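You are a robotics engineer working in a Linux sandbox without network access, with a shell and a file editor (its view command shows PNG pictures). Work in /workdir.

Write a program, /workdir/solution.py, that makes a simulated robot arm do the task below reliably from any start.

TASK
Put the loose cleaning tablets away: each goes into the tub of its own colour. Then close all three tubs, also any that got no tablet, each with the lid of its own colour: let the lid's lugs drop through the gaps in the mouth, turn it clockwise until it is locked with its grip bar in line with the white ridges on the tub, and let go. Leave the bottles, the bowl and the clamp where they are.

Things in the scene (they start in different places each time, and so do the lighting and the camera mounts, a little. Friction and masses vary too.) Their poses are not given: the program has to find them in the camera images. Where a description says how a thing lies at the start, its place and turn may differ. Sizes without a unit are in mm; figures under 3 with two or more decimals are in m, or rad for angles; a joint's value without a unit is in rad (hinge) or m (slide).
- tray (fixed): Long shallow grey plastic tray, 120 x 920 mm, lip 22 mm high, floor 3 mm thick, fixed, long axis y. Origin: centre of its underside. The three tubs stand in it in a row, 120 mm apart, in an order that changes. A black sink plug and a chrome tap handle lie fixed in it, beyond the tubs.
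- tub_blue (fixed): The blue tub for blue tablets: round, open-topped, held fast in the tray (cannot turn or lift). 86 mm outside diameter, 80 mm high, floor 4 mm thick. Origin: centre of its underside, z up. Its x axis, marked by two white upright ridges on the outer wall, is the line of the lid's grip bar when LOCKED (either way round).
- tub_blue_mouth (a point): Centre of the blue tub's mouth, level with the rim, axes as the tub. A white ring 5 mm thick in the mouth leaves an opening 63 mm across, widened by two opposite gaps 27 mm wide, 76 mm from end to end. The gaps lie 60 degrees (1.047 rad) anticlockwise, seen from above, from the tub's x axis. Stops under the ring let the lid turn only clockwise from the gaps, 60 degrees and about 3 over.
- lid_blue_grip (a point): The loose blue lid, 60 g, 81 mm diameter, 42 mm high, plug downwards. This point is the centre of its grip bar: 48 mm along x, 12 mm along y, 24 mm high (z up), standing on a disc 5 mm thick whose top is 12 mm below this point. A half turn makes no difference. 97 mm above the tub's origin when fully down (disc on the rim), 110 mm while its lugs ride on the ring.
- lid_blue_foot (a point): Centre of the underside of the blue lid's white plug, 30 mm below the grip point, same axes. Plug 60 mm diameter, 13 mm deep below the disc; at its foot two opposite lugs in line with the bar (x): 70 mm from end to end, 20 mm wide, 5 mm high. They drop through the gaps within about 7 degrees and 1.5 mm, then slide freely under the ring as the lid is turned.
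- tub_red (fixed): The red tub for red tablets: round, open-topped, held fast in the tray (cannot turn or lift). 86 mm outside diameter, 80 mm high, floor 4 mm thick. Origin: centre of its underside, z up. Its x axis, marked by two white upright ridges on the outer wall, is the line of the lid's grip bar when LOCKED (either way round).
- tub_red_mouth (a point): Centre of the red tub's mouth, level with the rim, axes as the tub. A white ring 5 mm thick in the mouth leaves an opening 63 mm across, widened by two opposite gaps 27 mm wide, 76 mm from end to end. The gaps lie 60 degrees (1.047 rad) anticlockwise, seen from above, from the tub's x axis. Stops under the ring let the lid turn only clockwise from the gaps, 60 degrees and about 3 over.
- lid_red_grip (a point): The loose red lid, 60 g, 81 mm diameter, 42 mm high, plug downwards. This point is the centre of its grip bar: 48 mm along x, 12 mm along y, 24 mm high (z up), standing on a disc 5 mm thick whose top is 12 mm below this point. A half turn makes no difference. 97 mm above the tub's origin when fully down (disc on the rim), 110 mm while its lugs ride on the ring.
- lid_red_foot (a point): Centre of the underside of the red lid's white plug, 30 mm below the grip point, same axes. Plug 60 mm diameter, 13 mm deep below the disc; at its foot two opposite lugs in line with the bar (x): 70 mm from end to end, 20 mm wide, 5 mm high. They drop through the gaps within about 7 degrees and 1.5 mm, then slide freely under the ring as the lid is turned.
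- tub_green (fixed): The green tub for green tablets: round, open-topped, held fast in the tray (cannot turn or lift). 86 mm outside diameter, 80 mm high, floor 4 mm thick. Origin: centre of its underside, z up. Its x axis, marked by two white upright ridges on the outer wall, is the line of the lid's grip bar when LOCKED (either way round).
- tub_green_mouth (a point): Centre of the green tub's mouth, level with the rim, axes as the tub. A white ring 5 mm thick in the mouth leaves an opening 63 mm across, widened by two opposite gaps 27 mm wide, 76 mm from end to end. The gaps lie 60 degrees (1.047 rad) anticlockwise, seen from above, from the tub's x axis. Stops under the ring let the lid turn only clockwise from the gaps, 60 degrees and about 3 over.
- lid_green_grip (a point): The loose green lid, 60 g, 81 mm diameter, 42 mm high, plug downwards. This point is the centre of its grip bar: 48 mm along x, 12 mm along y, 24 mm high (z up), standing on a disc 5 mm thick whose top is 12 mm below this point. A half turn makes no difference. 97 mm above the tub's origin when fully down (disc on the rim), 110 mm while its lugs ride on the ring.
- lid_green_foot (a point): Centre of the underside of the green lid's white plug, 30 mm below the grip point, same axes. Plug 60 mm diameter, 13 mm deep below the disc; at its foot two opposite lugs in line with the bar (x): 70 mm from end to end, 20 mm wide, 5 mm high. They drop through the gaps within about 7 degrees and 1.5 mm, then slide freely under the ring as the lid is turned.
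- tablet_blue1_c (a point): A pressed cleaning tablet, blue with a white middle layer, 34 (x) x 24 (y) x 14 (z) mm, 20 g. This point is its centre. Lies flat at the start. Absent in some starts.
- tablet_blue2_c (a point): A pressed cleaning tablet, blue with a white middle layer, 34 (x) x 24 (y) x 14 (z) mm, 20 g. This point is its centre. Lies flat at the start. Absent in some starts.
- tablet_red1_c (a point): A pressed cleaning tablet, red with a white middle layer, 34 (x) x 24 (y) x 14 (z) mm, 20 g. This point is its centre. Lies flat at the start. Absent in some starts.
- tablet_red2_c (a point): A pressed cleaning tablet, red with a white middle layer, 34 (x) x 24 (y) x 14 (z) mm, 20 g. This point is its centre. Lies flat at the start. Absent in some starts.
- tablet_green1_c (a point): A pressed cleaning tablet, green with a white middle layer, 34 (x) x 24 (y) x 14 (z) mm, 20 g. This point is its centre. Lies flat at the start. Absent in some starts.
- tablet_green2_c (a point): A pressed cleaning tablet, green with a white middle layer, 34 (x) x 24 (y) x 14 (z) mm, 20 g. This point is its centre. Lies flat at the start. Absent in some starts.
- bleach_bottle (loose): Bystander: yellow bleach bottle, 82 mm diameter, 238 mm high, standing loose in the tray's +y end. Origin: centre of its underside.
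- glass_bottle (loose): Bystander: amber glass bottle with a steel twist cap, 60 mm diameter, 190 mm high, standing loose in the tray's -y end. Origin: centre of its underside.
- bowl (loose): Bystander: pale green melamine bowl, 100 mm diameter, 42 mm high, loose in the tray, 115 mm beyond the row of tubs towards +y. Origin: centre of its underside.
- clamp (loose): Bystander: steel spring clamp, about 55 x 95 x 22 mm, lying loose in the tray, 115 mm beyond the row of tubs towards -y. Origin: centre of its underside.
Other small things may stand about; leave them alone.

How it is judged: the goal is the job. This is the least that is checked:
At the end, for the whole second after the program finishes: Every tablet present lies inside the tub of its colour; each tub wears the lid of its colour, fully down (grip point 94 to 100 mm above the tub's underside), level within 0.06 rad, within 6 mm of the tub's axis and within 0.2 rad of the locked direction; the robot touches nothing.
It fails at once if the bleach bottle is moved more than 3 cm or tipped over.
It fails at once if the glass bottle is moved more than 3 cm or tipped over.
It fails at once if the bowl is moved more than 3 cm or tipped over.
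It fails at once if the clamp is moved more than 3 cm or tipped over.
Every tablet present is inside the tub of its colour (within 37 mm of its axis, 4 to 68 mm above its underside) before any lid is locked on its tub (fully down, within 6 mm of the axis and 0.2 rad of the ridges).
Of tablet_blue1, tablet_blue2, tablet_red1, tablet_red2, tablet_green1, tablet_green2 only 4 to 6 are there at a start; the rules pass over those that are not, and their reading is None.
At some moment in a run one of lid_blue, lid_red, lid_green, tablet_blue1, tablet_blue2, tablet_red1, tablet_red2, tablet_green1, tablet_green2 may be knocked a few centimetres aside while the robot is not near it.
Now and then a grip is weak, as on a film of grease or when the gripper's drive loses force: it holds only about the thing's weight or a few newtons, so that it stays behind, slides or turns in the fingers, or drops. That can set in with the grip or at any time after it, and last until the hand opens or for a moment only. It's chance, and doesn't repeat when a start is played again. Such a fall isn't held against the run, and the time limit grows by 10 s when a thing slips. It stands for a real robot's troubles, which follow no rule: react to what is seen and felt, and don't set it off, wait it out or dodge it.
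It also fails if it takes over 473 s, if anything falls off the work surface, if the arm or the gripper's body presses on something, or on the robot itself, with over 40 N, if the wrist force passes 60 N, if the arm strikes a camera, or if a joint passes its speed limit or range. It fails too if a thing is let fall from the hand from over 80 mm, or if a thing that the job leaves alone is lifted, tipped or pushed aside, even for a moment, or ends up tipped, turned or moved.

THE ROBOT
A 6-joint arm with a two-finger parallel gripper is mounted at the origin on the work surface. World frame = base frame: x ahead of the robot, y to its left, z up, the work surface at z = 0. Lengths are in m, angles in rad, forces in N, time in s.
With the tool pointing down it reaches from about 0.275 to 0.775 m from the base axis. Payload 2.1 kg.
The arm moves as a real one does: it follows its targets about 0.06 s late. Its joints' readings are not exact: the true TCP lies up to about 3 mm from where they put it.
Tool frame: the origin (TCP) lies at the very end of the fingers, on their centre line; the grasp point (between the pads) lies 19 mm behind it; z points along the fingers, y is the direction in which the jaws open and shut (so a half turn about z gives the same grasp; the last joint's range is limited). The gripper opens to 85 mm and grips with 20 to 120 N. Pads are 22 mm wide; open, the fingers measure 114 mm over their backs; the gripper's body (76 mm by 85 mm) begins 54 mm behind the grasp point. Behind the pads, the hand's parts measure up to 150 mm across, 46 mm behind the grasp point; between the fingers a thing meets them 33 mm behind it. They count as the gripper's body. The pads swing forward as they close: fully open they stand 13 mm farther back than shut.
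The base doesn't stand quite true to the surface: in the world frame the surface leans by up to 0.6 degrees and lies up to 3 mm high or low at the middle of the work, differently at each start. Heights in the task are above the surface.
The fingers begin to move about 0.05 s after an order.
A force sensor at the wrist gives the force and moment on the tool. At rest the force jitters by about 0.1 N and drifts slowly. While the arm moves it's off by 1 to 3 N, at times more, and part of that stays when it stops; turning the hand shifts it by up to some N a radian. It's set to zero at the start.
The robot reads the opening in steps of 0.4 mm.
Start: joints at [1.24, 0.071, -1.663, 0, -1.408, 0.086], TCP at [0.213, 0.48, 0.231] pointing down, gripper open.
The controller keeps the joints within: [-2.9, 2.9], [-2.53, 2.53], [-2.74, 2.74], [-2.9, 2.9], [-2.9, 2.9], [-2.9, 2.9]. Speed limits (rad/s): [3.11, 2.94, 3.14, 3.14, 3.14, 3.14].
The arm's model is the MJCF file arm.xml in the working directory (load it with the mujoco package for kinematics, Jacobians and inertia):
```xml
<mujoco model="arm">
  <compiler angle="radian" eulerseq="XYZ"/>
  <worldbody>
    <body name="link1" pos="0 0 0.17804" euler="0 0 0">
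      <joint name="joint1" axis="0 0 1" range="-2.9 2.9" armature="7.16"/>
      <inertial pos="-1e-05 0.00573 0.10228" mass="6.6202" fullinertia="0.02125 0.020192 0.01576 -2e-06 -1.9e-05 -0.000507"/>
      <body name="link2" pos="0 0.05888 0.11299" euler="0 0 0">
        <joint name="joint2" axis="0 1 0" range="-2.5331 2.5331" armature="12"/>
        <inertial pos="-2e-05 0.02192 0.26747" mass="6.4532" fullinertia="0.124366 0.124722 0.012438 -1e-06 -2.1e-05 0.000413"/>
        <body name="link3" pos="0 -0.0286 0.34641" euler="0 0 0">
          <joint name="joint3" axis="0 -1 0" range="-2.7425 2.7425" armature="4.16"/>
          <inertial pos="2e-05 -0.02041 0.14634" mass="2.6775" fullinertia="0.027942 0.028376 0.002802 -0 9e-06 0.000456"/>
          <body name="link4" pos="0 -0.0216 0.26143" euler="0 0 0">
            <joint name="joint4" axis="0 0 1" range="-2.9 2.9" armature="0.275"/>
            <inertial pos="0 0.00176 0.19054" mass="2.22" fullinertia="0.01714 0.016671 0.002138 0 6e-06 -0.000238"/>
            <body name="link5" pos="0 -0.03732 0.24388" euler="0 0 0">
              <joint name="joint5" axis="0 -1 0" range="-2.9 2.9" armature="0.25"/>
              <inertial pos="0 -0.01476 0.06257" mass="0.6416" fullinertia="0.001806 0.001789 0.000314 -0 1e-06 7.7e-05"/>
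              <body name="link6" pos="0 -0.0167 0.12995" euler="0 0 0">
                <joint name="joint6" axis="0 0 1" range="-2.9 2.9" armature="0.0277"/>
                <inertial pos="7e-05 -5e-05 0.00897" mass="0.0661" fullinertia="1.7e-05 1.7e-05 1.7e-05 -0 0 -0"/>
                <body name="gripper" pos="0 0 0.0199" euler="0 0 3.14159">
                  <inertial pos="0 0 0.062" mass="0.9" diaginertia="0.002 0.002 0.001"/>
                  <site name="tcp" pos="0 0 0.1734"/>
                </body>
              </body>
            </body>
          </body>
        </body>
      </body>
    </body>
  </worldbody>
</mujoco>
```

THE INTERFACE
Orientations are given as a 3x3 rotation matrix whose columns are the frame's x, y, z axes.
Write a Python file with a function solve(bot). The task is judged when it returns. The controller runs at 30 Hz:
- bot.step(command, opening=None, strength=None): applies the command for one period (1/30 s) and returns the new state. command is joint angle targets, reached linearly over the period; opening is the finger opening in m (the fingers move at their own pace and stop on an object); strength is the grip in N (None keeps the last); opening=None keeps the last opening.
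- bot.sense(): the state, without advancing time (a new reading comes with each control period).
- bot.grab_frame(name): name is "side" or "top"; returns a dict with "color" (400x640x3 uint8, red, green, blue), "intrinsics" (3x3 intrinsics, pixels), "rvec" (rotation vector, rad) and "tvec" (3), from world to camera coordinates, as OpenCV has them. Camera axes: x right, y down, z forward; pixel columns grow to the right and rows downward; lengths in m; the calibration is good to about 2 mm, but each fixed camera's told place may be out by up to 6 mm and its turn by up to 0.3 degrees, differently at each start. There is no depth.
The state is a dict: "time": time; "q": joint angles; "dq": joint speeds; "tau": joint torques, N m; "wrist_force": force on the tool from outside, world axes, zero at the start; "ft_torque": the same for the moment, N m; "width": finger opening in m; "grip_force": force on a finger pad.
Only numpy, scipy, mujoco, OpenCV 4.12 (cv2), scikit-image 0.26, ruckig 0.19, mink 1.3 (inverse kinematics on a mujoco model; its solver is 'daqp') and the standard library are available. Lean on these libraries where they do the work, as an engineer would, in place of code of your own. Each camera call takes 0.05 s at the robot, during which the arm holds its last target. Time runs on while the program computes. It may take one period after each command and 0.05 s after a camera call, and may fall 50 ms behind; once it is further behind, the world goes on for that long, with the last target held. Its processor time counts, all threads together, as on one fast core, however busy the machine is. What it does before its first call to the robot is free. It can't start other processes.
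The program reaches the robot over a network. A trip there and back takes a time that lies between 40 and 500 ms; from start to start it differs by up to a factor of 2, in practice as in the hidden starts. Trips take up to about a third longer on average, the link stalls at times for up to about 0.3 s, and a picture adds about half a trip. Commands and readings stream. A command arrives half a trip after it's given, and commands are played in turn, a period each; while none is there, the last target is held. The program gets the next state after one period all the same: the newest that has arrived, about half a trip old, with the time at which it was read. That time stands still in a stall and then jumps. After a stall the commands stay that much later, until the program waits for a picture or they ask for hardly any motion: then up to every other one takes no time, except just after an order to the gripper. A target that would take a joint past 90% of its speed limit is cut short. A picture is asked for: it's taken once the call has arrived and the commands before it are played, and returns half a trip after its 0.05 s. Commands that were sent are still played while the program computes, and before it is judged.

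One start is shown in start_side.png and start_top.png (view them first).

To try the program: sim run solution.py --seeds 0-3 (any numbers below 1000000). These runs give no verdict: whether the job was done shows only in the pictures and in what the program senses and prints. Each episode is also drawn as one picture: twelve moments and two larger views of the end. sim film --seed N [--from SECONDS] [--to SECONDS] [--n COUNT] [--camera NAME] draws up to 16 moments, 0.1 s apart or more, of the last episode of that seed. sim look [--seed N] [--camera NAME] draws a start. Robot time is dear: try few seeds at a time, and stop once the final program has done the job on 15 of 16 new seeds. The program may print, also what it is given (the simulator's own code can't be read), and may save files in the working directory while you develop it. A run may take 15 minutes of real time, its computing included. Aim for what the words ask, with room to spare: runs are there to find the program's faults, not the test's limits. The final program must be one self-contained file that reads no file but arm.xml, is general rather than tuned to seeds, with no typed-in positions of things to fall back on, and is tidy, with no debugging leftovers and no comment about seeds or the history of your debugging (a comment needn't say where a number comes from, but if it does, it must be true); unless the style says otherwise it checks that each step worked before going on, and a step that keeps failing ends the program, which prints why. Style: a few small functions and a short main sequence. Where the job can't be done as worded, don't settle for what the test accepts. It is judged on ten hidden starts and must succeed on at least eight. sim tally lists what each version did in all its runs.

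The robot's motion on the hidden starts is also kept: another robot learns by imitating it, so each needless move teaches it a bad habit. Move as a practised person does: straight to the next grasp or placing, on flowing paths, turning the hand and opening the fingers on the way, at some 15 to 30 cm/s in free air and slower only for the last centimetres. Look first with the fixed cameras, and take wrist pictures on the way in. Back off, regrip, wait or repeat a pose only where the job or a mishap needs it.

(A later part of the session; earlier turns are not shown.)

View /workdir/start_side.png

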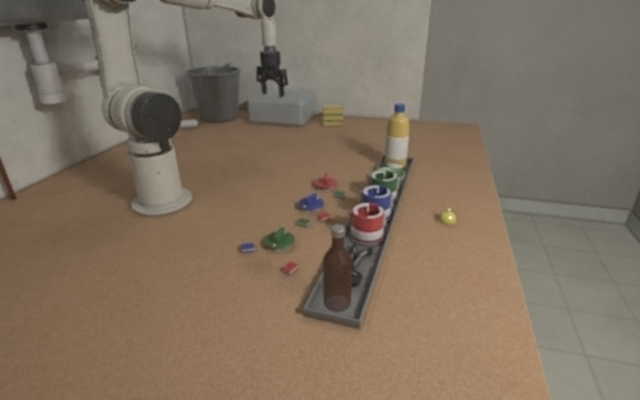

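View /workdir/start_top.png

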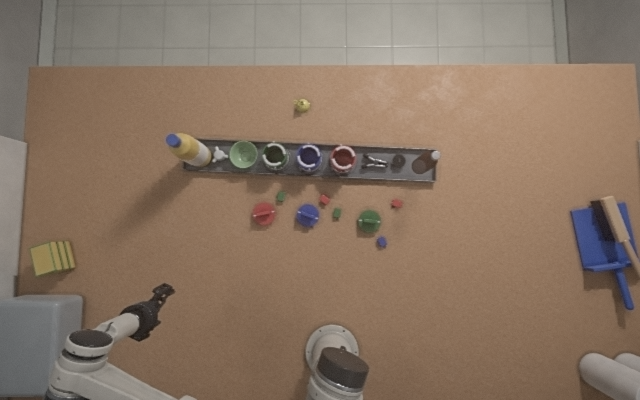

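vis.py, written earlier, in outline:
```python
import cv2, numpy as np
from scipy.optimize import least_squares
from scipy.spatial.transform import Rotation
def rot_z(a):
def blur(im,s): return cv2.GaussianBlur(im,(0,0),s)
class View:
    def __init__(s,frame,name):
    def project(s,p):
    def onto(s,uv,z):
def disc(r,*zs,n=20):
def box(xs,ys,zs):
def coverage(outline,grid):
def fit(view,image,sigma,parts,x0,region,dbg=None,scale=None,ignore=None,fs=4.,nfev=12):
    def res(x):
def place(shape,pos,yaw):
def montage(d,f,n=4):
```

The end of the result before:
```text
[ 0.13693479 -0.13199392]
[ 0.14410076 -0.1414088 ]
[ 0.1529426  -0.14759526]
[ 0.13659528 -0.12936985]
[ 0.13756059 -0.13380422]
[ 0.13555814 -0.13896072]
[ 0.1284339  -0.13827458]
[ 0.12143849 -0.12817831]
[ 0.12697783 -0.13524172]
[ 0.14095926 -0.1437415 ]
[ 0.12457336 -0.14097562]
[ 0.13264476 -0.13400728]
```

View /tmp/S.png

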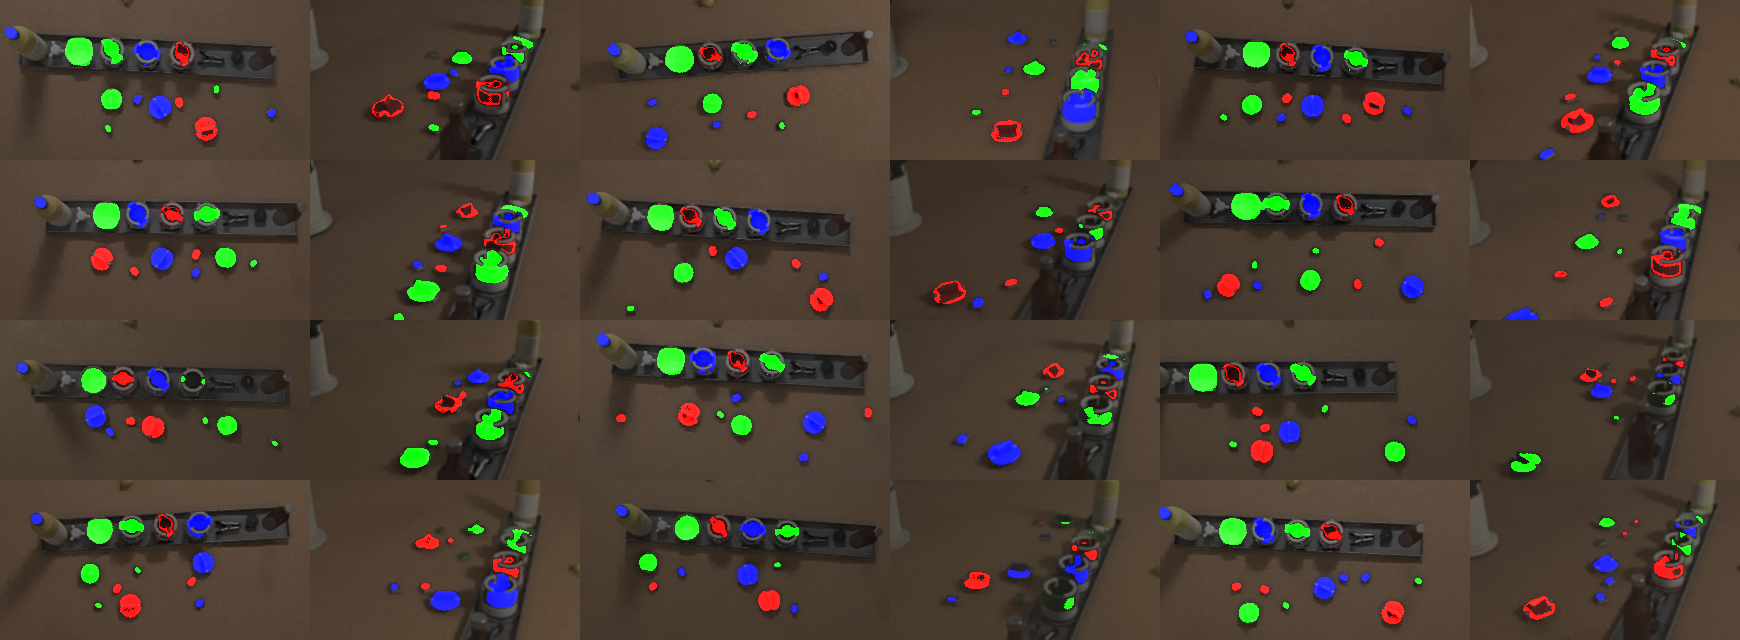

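```bash
cd /workdir; cat >> vis.py <<'E'
COLOURS=('red','green','blue')
def masks(v):
    cr,cb=np.moveaxis(v.hue-v.table,2,0)
    return {'red':(cr>.12)&(cr+cb>.13),'green':(cr+cb<-.11)&(cr<-.12),'blue':cb>.24}
def ring_shape(ro=39,gap=13.5):
    return [(1,disc(43,0,-40)),(2,disc(43,0)),(3,disc(ro,0)),(4,disc(31.5,0)),(5,box((-38,38),(-gap,gap),(0,)))]
def arcs(r0,r1,z0,z1,gap=13.5,n=6):
    out=[]
    a0=np.arcsin(gap/r0);a1=np.arcsin(gap/r1)
    for s in (1,-1):
        for k in range(n):
            out.append(np.array([[s*r*np.cos(t),s*r*np.sin(t),z] for r,a in((r0,a0),(r1,a1)) for t in a+(np.pi-2*a)*np.array([k,k+1])/n for z in {z0,z1}])*MM)
    return out
def find_tubs(v):
    px=v.K[0,0]/(v.eye[2]-.083)
    r=np.hypot(*np.mgrid[-13:14,-13:14])/px
    ring=(abs(r-.035)<.004).astype(np.float32); inner=(r<.027).astype(np.float32)
    score=cv2.filter2D(v.luma,-1,ring/ring.sum()-inner/inner.sum())
    hue=cv2.filter2D(v.hue,-1,inner/inner.sum())
    out={}
    for c,m in masks(v).items():
        s=score*(cv2.filter2D(m.astype(np.float32),-1,inner/inner.sum())>.3)
        uv=np.unravel_index(s.argmax(),s.shape)[::-1]
        out[c]=v.onto(uv,.083)
    return out
def axis_of(v,pos,r):
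    a=np.arange(72)*np.pi/36
    uv=v.project(pos+r*np.c_[np.cos(a),np.sin(a),0*a]).astype(np.float32)
    l=cv2.remap(v.luma,uv[None,:,0],uv[None,:,1],cv2.INTER_LINEAR)[0]
    return a[:36],np.minimum(l[:36],l[36:]),l[:36]+l[36:]
def blobs(v,z):
    out=[]
    for c,m in masks(v).items():
        n,lab,st,cen=cv2.connectedComponentsWithStats(m.astype(np.uint8))
        for i in range(1,n):
            p=v.onto(cen[i],z)
            if st[i,4]>8 and .25<np.hypot(*p[:2])<.8 and p[0]>.15: out.append((c,p,st[i,4],lab==i))
    return out
E
cat > t3.py <<'E'
from vis import *
import pickle,time
np.set_printoptions(precision=2,suppress=True,linewidth=200)
dbg=[];G=[]
for i in range(12):
    d=pickle.load(open(f'data/start{i}.pkl','rb'))['f']
    v=View(d[0][1],'top'); P=[]
    for c,p in find_tubs(v).items():
        a,_,l=axis_of(v,p,.035); yaw=np.angle(-(l*np.exp(2j*a)).sum())/2
        t=time.time()
        def parts(x):
            return place([(1,disc(43,0)),(2,disc(x[3],0)),(3,disc(x[5],0)),(4,box((-x[3]-.5,x[3]+.5),(-x[4],x[4]),(0,))),(3,disc(x[5],0))],[x[0],x[1],.083],x[2])
        x,e,col=fit(v,v.luma,.6,parts,[*p[:2],yaw,39,13.5,31.5],disc(43,0)+p,dbg,[MM,MM,.03,1,1,1],fs=10)
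        print(i,c,x[:2]*1e3,np.degrees(x[2])%180,x[3:],round(e,1),col.ravel(),round(time.time()-t,3)); P.append(x[:2]*1e3); G.append(x[3:])
    P=np.array(sorted(P,key=lambda p:p[1])); print('   spacing',np.linalg.norm(np.diff(P,axis=0),axis=1),'mid',P[1]-(P[0]+P[2])/2)
    print('   ',[(c,(p[:2]*1e3).astype(int).tolist(),int(a)) for c,p,a,_ in blobs(v,.016) if p[0]<P[:,0].min()/1e3-.06])
print(np.mean(G,0),np.std(G,0))
montage(dbg[:20],'/tmp/S.png')
E
python t3.py
```

View /tmp/S.png

```text
0 red [658.77 -92.26] 15.668386938008878 [37.67 13.94 30.05] 11.7 [ 66.99 193.13 244.48  56.46  57.23] 0.031
0 green [673.9  147.98] 30.524711532068853 [38.02 14.18 30.05] 14.9 [ 77.47 177.84 252.42  44.29  52.03] 0.032
0 blue [666.24  27.86] 75.09282350599857 [38.43 14.26 30.23] 12.9 [ 92.56 149.91 258.35  41.98  52.42] 0.033
   spacing [120.35 120.37] mid [-0.09 -0.  ]
    [('red', [494, -84], 60), ('red', [401, -178], 400), ('green', [540, -219], 55), ('green', [507, 156], 386), ('green', [403, 168], 55), ('blue', [507, 62], 54), ('blue', [478, -15], 385), ('blue', [455, -413], 53)]
1 red [657.97 100.23] 65.73507060084047 [38.2  14.69 30.14] 11.4 [ 79.48 137.45 216.27  45.07  75.89] 0.025
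1 green [664.29 -19.11] 58.798090533069235 [37.89 14.62 30.09] 10.7 [ 57.66 137.12 224.58  39.22  52.91] 0.024
1 blue [ 670.62 -138.31] 56.06688801823608 [37.96 14.48 29.94] 14.2 [ 92.18 115.78 230.83  33.16  38.07] 0.024
   spacing [119.37 119.5 ] mid [-0.   -0.06]
    [('red', [511, -214], 356), ('red', [445, -43], 48), ('green', [488, 99], 353), ('green', [404, -150], 44), ('blue', [496, 317], 39), ('blue', [411, 83], 42), ('blue', [368, 301], 367)]
2 red [660.16 100.12] 28.73051689547327 [38.4  14.05 30.17] 11.1 [ 65.78 142.5  212.68  39.19  44.43] 0.024
2 green [ 647.89 -139.97] 67.57100773479989 [38.28 14.48 30.27] 10.8 [ 42.51 148.4  217.11  29.62  37.45] 0.024
2 blue [653.97 -19.76] 21.54745795000435 [38.25 14.36 30.04] 11.5 [ 66.06 114.21 215.05  27.8   36.26] 0.024
   spacing [120.36 120.04] mid [-0.05  0.16]
    [('red', [497, -214], 379), ('red', [510, 103], 69), ('red', [440, -114], 60), ('green', [485, 229], 366), ('green', [438, 329], 53), ('blue', [484, 9], 379), ('blue', [472, -336], 50), ('blue', [439, 122], 49)]
3 red [639.57 -30.21] 61.40379256911146 [38.13 14.42 30.45] 14.9 [108.93 152.54 255.85  59.66  63.82] 0.029
3 green [ 640.91 -149.97] 96.80353755669326 [38.14 14.32 30.36] 12.9 [ 73.37 162.92 252.    50.1   51.93] 0.028
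3 blue [638.61  90.16] 32.44552491639316 [38.37 13.91 30.11] 12.1 [ 68.37 155.28 246.83  45.24  45.22] 0.024
   spacing [119.77 120.37] mid [-0.19 -0.3 ]
    [('red', [481, 220], 359), ('red', [505, -122], 63), ('red', [439, 101], 50), ('green', [496, -230], 388), ('green', [477, -330], 55), ('blue', [486, 1], 375), ('blue', [439, -122], 51)]
4 red [652.28 177.53] 54.78642195624865 [37.98 14.49 30.26] 11.7 [ 72.87 150.44 249.86  52.22  62.82] 0.038
4 green [645.89  58.13] 46.40264664774856 [38.19 14.43 30.16] 12.1 [ 57.39 155.84 247.74  45.13  55.96] 0.024
4 blue [639.35 -61.39] 30.296903419041666 [38.54 14.11 30.  ] 12.9 [ 71.02 136.16 242.66  41.29  49.6 ] 0.028
   spacing [119.7  119.57] mid [0.08 0.06]
    [('red', [538, 103], 54), ('red', [493, -201], 56), ('red', [366, -290], 405), ('green', [456, 207], 358), ('green', [325, 396], 52), ('blue', [511, 15], 376), ('blue', [447, -298], 49)]
5 red [ 676.2  -103.63] 37.10828963996392 [37.86 14.63 30.18] 10.9 [ 55.86 142.79 217.54  35.68  42.53] 0.028
5 green [683.8  135.36] 84.36321112858077 [39.1  14.48 30.13] 11.9 [ 68.77 111.04 205.21  30.13  55.86] 0.024
5 blue [680.22  15.84] 21.75102179359143 [38.51 14.09 29.75] 12.1 [ 62.65 109.25 203.68  23.94  29.78] 0.023
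   spacing [119.54 119.57] mid [ 0.21 -0.02]
    [('red', [552, -229], 53), ('red', [406, 314], 377), ('red', [402, -146], 56), ('green', [524, 0], 44), ('green', [476, 221], 47), ('green', [419, 22], 360), ('blue', [388, -343], 370), ('blue', [403, 211], 50), ('blue', [374, 388], 45)]
6 red [644.05 110.24] 87.58866194330032 [38.22 14.85 30.73] 9.8 [ 40.87 168.06 221.41  61.1   73.08] 0.024
6 green [ 641.35 -130.1 ] 82.8490936970621 [38.78 15.14 30.63] 10.2 [ 73.04 133.94 214.63  53.11  71.71] 0.028
6 blue [642.4  -10.13] 45.549334686922315 [38.23 14.64 30.51] 8.9 [ 47.89 122.63 213.47  52.33  53.15] 0.023
   spacing [119.97 120.39] mid [-0.3 -0.2]
    [('red', [500, 86], 57), ('red', [480, 5], 376), ('green', [489, -262], 335), ('green', [504, -183], 44), ('green', [426, -434], 38), ('blue', [516, 213], 350), ('blue', [460, 160], 48)]
7 red [700.47  20.65] 39.45692240405917 [37.98 13.91 29.96] 12.0 [ 41.78 193.31 239.11  48.81  56.35] 0.029
7 green [696.47 -99.4 ] 62.476810633421216 [38.3  14.45 29.86] 11.4 [ 46.04 184.07 240.56  40.    57.29] 0.037
7 blue [704.06 140.85] 83.90160382938568 [38.15 14.81 30.29] 12.6 [ 63.39 155.78 257.39  37.51  48.67] 0.023
   spacing [120.11 120.26] mid [ 0.21 -0.08]
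    [('red', [515, 191], 378), ('red', [539, -449], 51), ('red', [493, 436], 55), ('green', [517, 77], 47), ('green', [481, 1], 377), ('blue', [579, 22], 51), ('blue', [498, -258], 379), ('blue', [372, -221], 52)]
8 red [647.27 278.52] 41.91569794352957 [38.67 14.11 30.26] 11.2 [ 78.09 139.28 213.36  38.97  50.43] 0.026
8 green [655.13  38.93] 55.88521929431753 [37.8  14.61 30.53] 12.0 [ 49.73 138.8  218.93  38.44  37.46] 0.033
8 blue [650.94 158.82] 50.96952676373926 [38.42 14.49 30.26] 11.2 [ 73.41 107.5  216.45  30.39  38.02] 0.033
   spacing [119.97 119.76] mid [-0.26  0.1 ]
    [('red', [524, 202], 69), ('red', [467, 170], 58), ('red', [383, 179], 399), ('green', [541, -42], 50), ('green', [405, 282], 49), ('green', [392, -298], 362), ('blue', [507, -359], 50), ('blue', [454, 83], 374)]
9 red [699.85 -32.93] 26.5986855500099 [37.86 14.52 30.15] 10.5 [ 49.85 165.77 220.68  41.83  49.23] 0.03
9 green [695.8  86.6] 84.53961591441205 [37.74 14.49 30.21] 11.6 [ 56.03 138.44 226.72  35.6   42.2 ] 0.035
9 blue [ 703.25 -152.62] 95.07562723579557 [38.08 14.22 29.94] 10.5 [ 66.3  125.14 226.08  28.6   39.66] 0.024
   spacing [119.74 119.59] mid [0.32 0.08]
    [('red', [501, -124], 53), ('red', [482, 148], 56), ('red', [419, 101], 384), ('green', [540, 245], 343), ('green', [548, 71], 47), ('green', [423, 215], 47), ('blue', [569, -169], 352), ('blue', [421, -150], 45)]
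10 red [660.43  59.04] 43.96386975783483 [38.29 14.78 30.64] 8.4 [ 48.93 137.26 205.13  51.79  56.15] 0.03
10 green [ 648.93 -180.2 ] 91.69970808657644 [38.4  14.58 30.26] 9.8 [ 57.36 112.82 204.58  38.34  46.37] 0.025
10 blue [654.66 -60.8 ] 84.30200610613134 [38.26 14.49 30.36] 9.2 [ 57.78 103.05 210.22  42.11  45.74] 0.024
   spacing [119.53 119.98] mid [-0.02 -0.22]
    [('red', [446, 295], 52), ('red', [405, -129], 366), ('green', [534, 317], 304), ('green', [536, -158], 41), ('blue', [498, -49], 355), ('blue', [501, 191], 37), ('blue', [377, -221], 39)]
11 red [660.23 -35.48] 58.23289400617956 [38.22 14.41 30.12] 12.0 [ 67.4  184.43 251.64  51.12  64.12] 0.035
11 green [666.44  84.08] 79.36857966546316 [38.45 14.1  30.04] 12.0 [ 67.29 172.17 251.72  44.38  69.54] 0.039
11 blue [672.96 203.48] 26.919717129972895 [38.52 13.7  29.5 ] 13.6 [ 62.61 148.55 243.21  33.22  47.32] 0.025
   spacing [119.72 119.57] mid [-0.16  0.08]
    [('red', [476, 310], 54), ('red', [464, 207], 53), ('red', [378, -256], 393), ('green', [491, -353], 52), ('green', [406, 129], 50), ('green', [380, 263], 367), ('blue', [505, -161], 46), ('blue', [506, -82], 47), ('blue', [468, -10], 359)]
[38.23 14.4  30.18] [0.3  0.3  0.25]
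```

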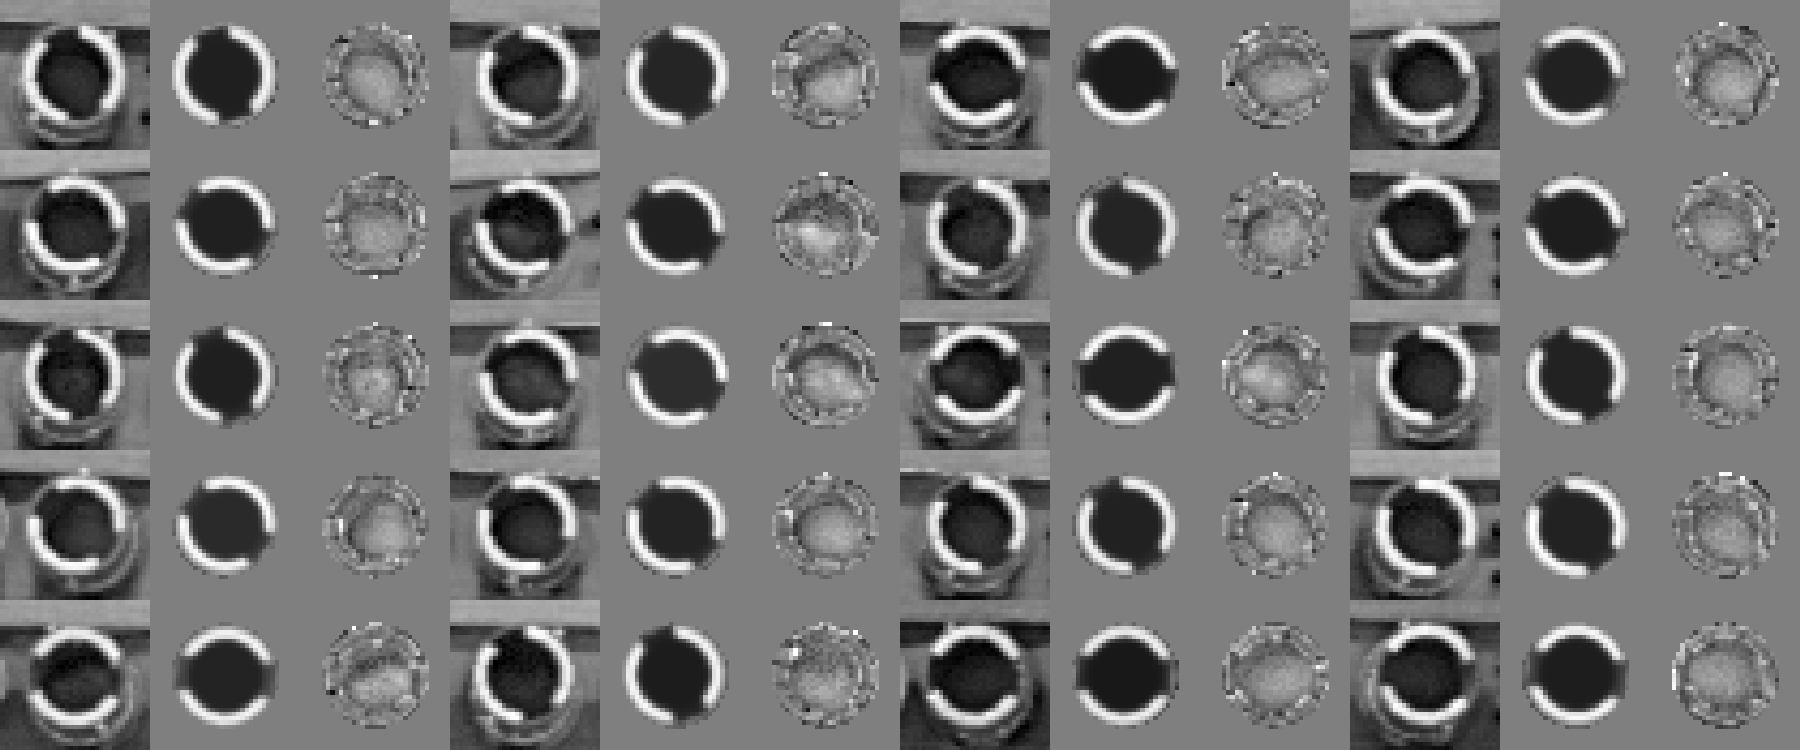

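```bash
cd /workdir; cat >> vis.py <<'E'
def ring_parts(pos,yaw):
    hole=disc(31.5,0); 
    return place([(1,disc(43,0,-12)),(2,disc(43,0)),(3,disc(38.5,0)),(4,hole)],pos,yaw)
def tablet_parts(pos,yaw):
    return place([(1,box((-17,17),(-12,12),(-14,0))),(2,box((-17,17),(-12,12),(0,)))],pos,yaw)
def lid_parts(pos,yaw):
    return place([(1,disc(40.5,0,-5)),(2,disc(40.5,0)),(3,box((26,38),(-2,2),(0,))),(3,box((-26,-38),(-2,2),(0,))),(4,box((-24,24),(-6,6),(0,24))),(5,box((-24,24),(-6,6),(24,)))],pos,yaw)
E
cat > t4.py <<'E'
from vis import *
import pickle,time
np.set_printoptions(precision=2,suppress=True,linewidth=200)
dbg=[];G=[];db2=[]
for i in range(12):
    d=pickle.load(open(f'data/start{i}.pkl','rb'))['f']
    v=View(d[0][1],'top'); v2=View(d[2][1],'top'); x0=min(p[0] for p in find_tubs(v).values())
    B=[b for b in blobs(v,.016) if b[1][0]<x0-.06]
    for c,p,a,m in B:
        ig=cv2.dilate(sum(b[3] for b in B if b[3] is not m).astype(np.uint8),np.ones((5,5)))>0
        t=time.time()
        if a>150:
            p=v.onto(v.project(p),.018)
            an,l,_=axis_of(v,p,.032); yaw=an[l.argmax()]
            x,e,col=fit(v,v.tint,1.65,lambda x:place([(1,disc(x[2],0,-3))],[x[0],x[1],.018],yaw),[*p[:2],40.5],disc(54,0)+p,dbg,[MM,MM,1],ignore=ig)
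            p[:2]=x[:2]
            y,e2,col=fit(v,v.luma,.6,lambda x:place([(1,box((x[3]-6,x[3]+6),(-2,2),(0,))),(1,box((-x[3]-6,-x[3]+6),(-2,2),(0,))),(2,box((-24,24),(-6,6),(0,24))),(3,box((-24,24),(-6,6),(24,)))],[x[0],x[1],.018],x[2]),[*p[:2],yaw,32],disc(39,0)+p,dbg,[MM,MM,.03,1],fs=10)
            print(i,c,'lid',x[:2]*1e3,x[2].round(1),round(e,1),'marks',(y[:2]-x[:2])*1e3,np.degrees([yaw,y[2]]),y[3].round(1),round(time.time()-t,3))
        else:
            p=v.onto(v.project(p),.014)
            r=[fit(w,w.tint,1.65,lambda x:tablet_parts([x[0],x[1],.014],x[2]),[*p[:2],y0],disc(34,0)+p,db2 if w is v and y0==0 else None,[MM,MM,.1],ignore=ig) for w,y0 in ((v,0),(v,1.57),(v2,.8))]
            print(i,c,'   tab',[(np.round((x[:2]-p[:2])*1e3,1).tolist(),round(np.degrees(x[2])%180),round(float(e),2)) for x,e,_ in r],round(time.time()-t,3))
montage(dbg[:16]+db2[:16],'/tmp/S.png')
E
python t4.py | sort -k3,3 -s
```

View /tmp/S.png

```text
0 red    tab [([1.3, -0.5], 12, 1.19), ([1.3, -0.5], 12, 1.19), ([1.4, -0.5], 12, 1.18)] 0.027
0 green    tab [([0.6, 0.1], 168, 0.71), ([0.6, 0.1], 168, 0.71), ([0.5, 0.2], 168, 0.71)] 0.032
0 green    tab [([0.8, 0.1], 36, 0.51), ([0.9, 0.1], 36, 0.51), ([0.8, 0.0], 35, 0.5)] 0.029
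0 blue    tab [([1.6, 0.6], 143, 0.71), ([1.6, 0.6], 143, 0.71), ([0.0, -0.7], 44, 3.91)] 0.03
0 blue    tab [([1.3, 0.0], 122, 0.81), ([1.3, -0.0], 122, 0.81), ([1.0, 0.3], 47, 3.76)] 0.027
1 red    tab [([-0.1, -1.3], 102, 0.54), ([-0.1, -1.2], 101, 0.54), ([-0.2, -1.3], 102, 0.54)] 0.029
1 green    tab [([-0.0, -1.3], 13, 0.61), ([0.1, -0.1], 86, 1.43), ([-0.1, -1.3], 13, 0.57)] 0.027
1 blue    tab [([1.0, -1.4], 109, 0.52), ([1.0, -1.4], 109, 0.52), ([1.0, -1.4], 109, 0.53)] 0.027
1 blue    tab [([1.3, -0.5], 174, 3.2), ([0.7, -0.9], 95, 0.59), ([0.7, -0.9], 95, 0.63)] 0.024
2 red    tab [([1.0, 0.3], 126, 0.65), ([1.0, 0.3], 127, 0.65), ([0.4, -1.6], 47, 1.93)] 0.031
2 red    tab [([1.1, -0.9], 45, 0.53), ([1.0, -0.9], 49, 0.53), ([1.0, -1.0], 49, 0.56)] 0.026
2 green    tab [([0.8, 1.8], 5, 1.5), ([1.1, -0.5], 59, 0.52), ([1.1, -0.5], 60, 0.51)] 0.021
2 blue    tab [([1.3, -0.9], 60, 0.57), ([1.3, -0.8], 60, 0.57), ([1.3, -0.9], 60, 0.55)] 0.023
2 blue    tab [([1.2, -0.5], 1, 3.2), ([1.1, -0.2], 99, 0.71), ([1.1, -0.1], 99, 0.7)] 0.02
3 red    tab [([0.2, -0.2], 159, 0.81), ([0.1, -0.2], 159, 0.81), ([0.2, -0.1], 159, 0.8)] 0.028
3 red    tab [([0.5, -0.7], 18, 1.18), ([0.6, -0.6], 45, 0.67), ([0.7, -0.7], 45, 0.65)] 0.032
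3 green    tab [([1.3, 0.1], 126, 0.56), ([1.3, 0.1], 126, 0.56), ([1.3, 0.2], 126, 0.56)] 0.028
3 blue    tab [([1.3, 0.1], 142, 0.73), ([1.0, 0.3], 116, 1.9), ([-0.0, -0.0], 46, 3.87)] 0.021
4 red    tab [([0.3, 1.0], 13, 0.59), ([-0.2, 0.8], 88, 1.91), ([0.4, 1.0], 13, 0.6)] 0.022
4 red    tab [([1.1, -0.5], 46, 0.56), ([1.1, -0.5], 46, 0.56), ([1.1, -0.5], 47, 0.59)] 0.023
4 green    tab [([1.3, -0.7], 99, 0.61), ([1.2, -0.3], 99, 0.6), ([1.2, -0.5], 99, 0.62)] 0.029
4 blue    tab [([1.4, -0.2], 104, 0.9), ([1.4, -0.2], 104, 0.9), ([1.4, -0.2], 105, 0.92)] 0.025
5 red    tab [([0.9, -1.4], 52, 0.5), ([1.0, -1.5], 54, 0.5), ([0.9, -1.4], 51, 0.49)] 0.026
5 red    tab [([0.8, -1.2], 7, 0.44), ([-0.8, 0.1], 88, 1.77), ([0.7, -1.3], 10, 0.44)] 0.022
5 green    tab [([0.7, -0.0], 12, 1.38), ([1.1, -0.3], 82, 0.37), ([1.2, -0.4], 80, 0.41)] 0.024
5 green    tab [([1.3, -0.3], 179, 0.48), ([1.1, 0.1], 11, 0.56), ([1.2, -0.3], 0, 0.47)] 0.031
5 blue    tab [([0.7, -0.9], 65, 0.57), ([0.7, -0.9], 64, 0.57), ([0.7, -0.8], 65, 0.57)] 0.025
5 blue    tab [([1.1, 0.1], 25, 0.72), ([1.1, 0.1], 24, 0.72), ([1.1, 0.0], 26, 0.7)] 0.029
6 red    tab [([1.3, 0.8], 99, 0.62), ([1.3, 0.8], 98, 0.62), ([1.3, 0.8], 98, 0.64)] 0.029
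6 green    tab [([0.8, 0.6], 22, 0.5), ([0.9, 0.6], 22, 0.5), ([0.8, 0.6], 22, 0.51)] 0.025
6 green    tab [([2.2, -0.0], 7, 1.35), ([2.0, 2.2], 60, 0.5), ([2.0, 2.2], 59, 0.52)] 0.022
6 blue    tab [([0.1, 0.3], 36, 0.6), ([0.1, 0.3], 36, 0.6), ([0.0, 0.3], 36, 0.58)] 0.022
7 red    tab [([0.3, -0.7], 179, 0.54), ([0.2, 1.0], 134, 1.8), ([0.2, -0.6], 177, 0.56)] 0.023
7 red    tab [([1.5, 2.8], 165, 1.36), ([0.2, -0.3], 91, 0.59), ([0.2, -0.2], 91, 0.55)] 0.025
7 green    tab [([0.4, -0.1], 9, 1.35), ([1.0, -0.1], 60, 0.43), ([0.9, -0.0], 56, 0.45)] 0.021
7 blue    tab [([-1.1, -0.0], 176, 3.33), ([-0.3, 1.6], 107, 0.73), ([-0.3, 1.6], 108, 0.74)] 0.022
7 blue    tab [([-0.1, -1.1], 172, 3.59), ([0.5, 0.2], 95, 0.69), ([0.5, 0.2], 95, 0.71)] 0.022
8 red    tab [([0.9, 0.5], 73, 0.61), ([0.9, 0.5], 73, 0.61), ([1.0, 0.4], 73, 0.61)] 0.024
8 red    tab [([0.7, 0.8], 111, 0.62), ([0.7, 0.7], 112, 0.62), ([0.7, 0.8], 112, 0.63)] 0.03
8 green    tab [([0.7, -0.4], 148, 0.49), ([0.7, -0.4], 148, 0.49), ([0.1, -0.1], 45, 1.72)] 0.02
8 green    tab [([2.0, 1.8], 12, 1.64), ([1.8, 0.6], 81, 0.6), ([1.8, 0.6], 83, 0.66)] 0.025
8 blue    tab [([1.2, -0.7], 60, 0.53), ([1.2, -0.7], 59, 0.53), ([1.2, -0.7], 60, 0.52)] 0.02
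9 red    tab [([-0.2, 0.3], 137, 0.61), ([-0.2, 0.3], 137, 0.61), ([0.1, -0.4], 43, 2.23)] 0.027
9 red    tab [([0.5, -0.4], 137, 0.64), ([0.5, -0.4], 137, 0.64), ([-0.4, -0.5], 47, 2.26)] 0.022
9 green    tab [([0.4, 0.6], 2, 1.42), ([1.1, -0.3], 56, 0.55), ([1.1, -0.3], 56, 0.54)] 0.022
9 green    tab [([1.6, -0.4], 74, 0.5), ([1.6, -0.4], 74, 0.5), ([1.5, -0.4], 74, 0.46)] 0.024
9 blue    tab [([1.2, 0.2], 126, 0.65), ([1.2, 0.2], 126, 0.65), ([1.2, 0.1], 126, 0.65)] 0.026
10 red    tab [([0.9, 0.5], 136, 0.46), ([0.9, 0.6], 136, 0.46), ([0.8, 0.5], 135, 0.45)] 0.032
10 green    tab [([1.5, 1.6], 5, 1.53), ([0.8, 2.0], 89, 0.5), ([0.7, 2.2], 89, 0.52)] 0.025
10 blue    tab [([1.8, 0.8], 31, 0.5), ([-0.2, -0.6], 86, 2.25), ([1.8, 0.8], 31, 0.53)] 0.021
10 blue    tab [([1.6, -0.3], 7, 0.56), ([1.4, 1.3], 88, 2.32), ([1.6, -0.2], 6, 0.55)] 0.023
11 red    tab [([0.9, 0.5], 107, 0.72), ([0.9, 0.5], 107, 0.72), ([-0.1, -0.1], 45, 2.06)] 0.027
11 red    tab [([0.2, 0.5], 178, 1.98), ([0.7, 0.1], 67, 0.74), ([0.8, 0.1], 65, 0.75)] 0.021
11 green    tab [([1.4, -0.4], 59, 0.53), ([1.4, -0.4], 59, 0.53), ([1.4, -0.2], 60, 0.56)] 0.02
11 green    tab [([0.8, -0.1], 57, 0.54), ([0.8, -0.1], 56, 0.54), ([0.8, 0.0], 57, 0.53)] 0.023
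11 blue    tab [([1.1, 0.1], 130, 0.66), ([1.1, 0.1], 131, 0.66), ([1.5, -1.0], 54, 3.75)] 0.024
11 blue    tab [([0.7, -1.0], 65, 0.76), ([0.7, -1.0], 66, 0.76), ([0.7, -1.0], 66, 0.75)] 0.023
0 red lid [ 403.   -178.34] 40.0 2.3 marks [-0.89  0.69] [105.   103.44] 33.1 0.016
0 green lid [508.56 157.06] 40.3 1.2 marks [-0.9  -0.83] [ 0.   -0.86] 34.0 0.018
0 blue lid [479.61 -15.53] 40.6 2.3 marks [-1.05 -0.23] [35.   34.82] 33.7 0.025
1 red lid [ 511.3  -216.06] 40.9 2.0 marks [ 0.28 -0.29] [15.   15.41] 33.7 0.018
1 green lid [489.51  97.81] 39.8 1.3 marks [-0.31  0.03] [80.   81.55] 30.3 0.018
1 blue lid [368.97 300.3 ] 40.4 1.7 marks [-0.28 -0.74] [80.   78.21] 32.5 0.018
2 red lid [ 499.46 -215.36] 40.0 1.9 marks [-0.46  0.43] [70.  70.2] 31.4 0.016
2 green lid [487.17 229.07] 39.7 1.2 marks [-1.47 -0.78] [35.   34.94] 34.3 0.018
2 blue lid [485.09   9.73] 40.4 1.4 marks [-3.11 -0.97] [5.   4.59] 38.2 0.024
3 red lid [482.85 220.12] 40.6 2.1 marks [-0.31 -0.29] [60.   58.89] 32.2 0.016
3 green lid [ 497.84 -230.32] 39.9 1.2 marks [-2.31  1.35] [170.   164.81] 36.5 0.025
3 blue lid [487.23   1.69] 40.7 2.8 marks [-0.86  0.11] [145.   143.21] 32.6 0.014
4 red lid [ 367.79 -290.73] 40.8 2.3 marks [0.41 0.52] [50.   47.75] 32.3 0.016
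4 green lid [457.59 207.87] 40.1 1.1 marks [-0.93 -0.82] [15.   15.65] 33.9 0.025
4 blue lid [511.42  14.75] 40.3 2.9 marks [-0.46  1.78] [40.   42.72] 32.6 0.021
5 red lid [408.19 313.26] 39.5 1.6 marks [-0.68  0.05] [50.   52.28] 32.4 0.015
5 green lid [421.23  21.5 ] 39.5 1.4 marks [-1.45  0.17] [60.   60.14] 31.3 0.023
5 blue lid [ 390.74 -344.15] 40.2 2.5 marks [-0.85  0.54] [60.   60.65] 31.7 0.017
6 red lid [481.73   6.72] 40.3 1.9 marks [-1.21  0.19] [165.   164.47] 33.5 0.016
6 green lid [ 490.12 -261.71] 39.9 1.0 marks [-2.06 -0.41] [5.   7.04] 34.6 0.02
6 blue lid [517.5  214.88] 40.7 2.8 marks [-1.5  -0.78] [115.   116.44] 32.7 0.018
7 red lid [516.84 191.56] 40.4 2.6 marks [-0.69 -0.3 ] [70.   69.77] 31.0 0.018
7 green lid [483.04   1.32] 40.1 1.4 marks [-2.6   0.36] [160.   160.26] 33.5 0.024
7 blue lid [ 500.31 -257.78] 40.6 2.6 marks [-2.38 -1.85] [60.   56.09] 35.6 0.025
8 red lid [384.9 179.7] 40.3 1.8 marks [ 1.28 -0.43] [165.   167.83] 32.1 0.02
8 green lid [ 393.45 -297.58] 39.4 0.9 marks [-0.31 -0.97] [170.   168.48] 34.4 0.02
8 blue lid [455.75  83.53] 40.3 1.2 marks [-0.87 -0.51] [10.    7.89] 34.4 0.017
9 red lid [421.4  100.51] 40.1 1.8 marks [-0.4 -0.4] [95.   93.32] 31.3 0.017
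9 green lid [542.09 244.86] 39.4 1.5 marks [-1.58  0.11] [85.   86.12] 32.4 0.019
9 blue lid [ 569.83 -170.53] 40.5 2.3 marks [-1.29  0.08] [20.   19.06] 33.2 0.018
10 red lid [ 405.88 -129.92] 40.1 1.5 marks [-0.05  0.19] [10.   10.18] 35.2 0.019
10 green lid [534.5  314.08] 38.6 1.1 marks [0.8  3.68] [0.   0.78] 35.1 0.025
10 blue lid [498.75 -49.29] 40.5 1.3 marks [-0.73 -0.46] [20.   15.68] 35.1 0.027
11 red lid [ 380.27 -256.35] 40.2 2.3 marks [-0.3   0.16] [65.   61.68] 31.8 0.015
11 green lid [382.05 263.11] 39.9 1.1 marks [-0.8  -0.54] [15.   13.78] 34.2 0.017
11 blue lid [470.07 -10.98] 40.1 2.9 marks [-1.56  0.24] [65.   65.31] 34.2 0.021
```

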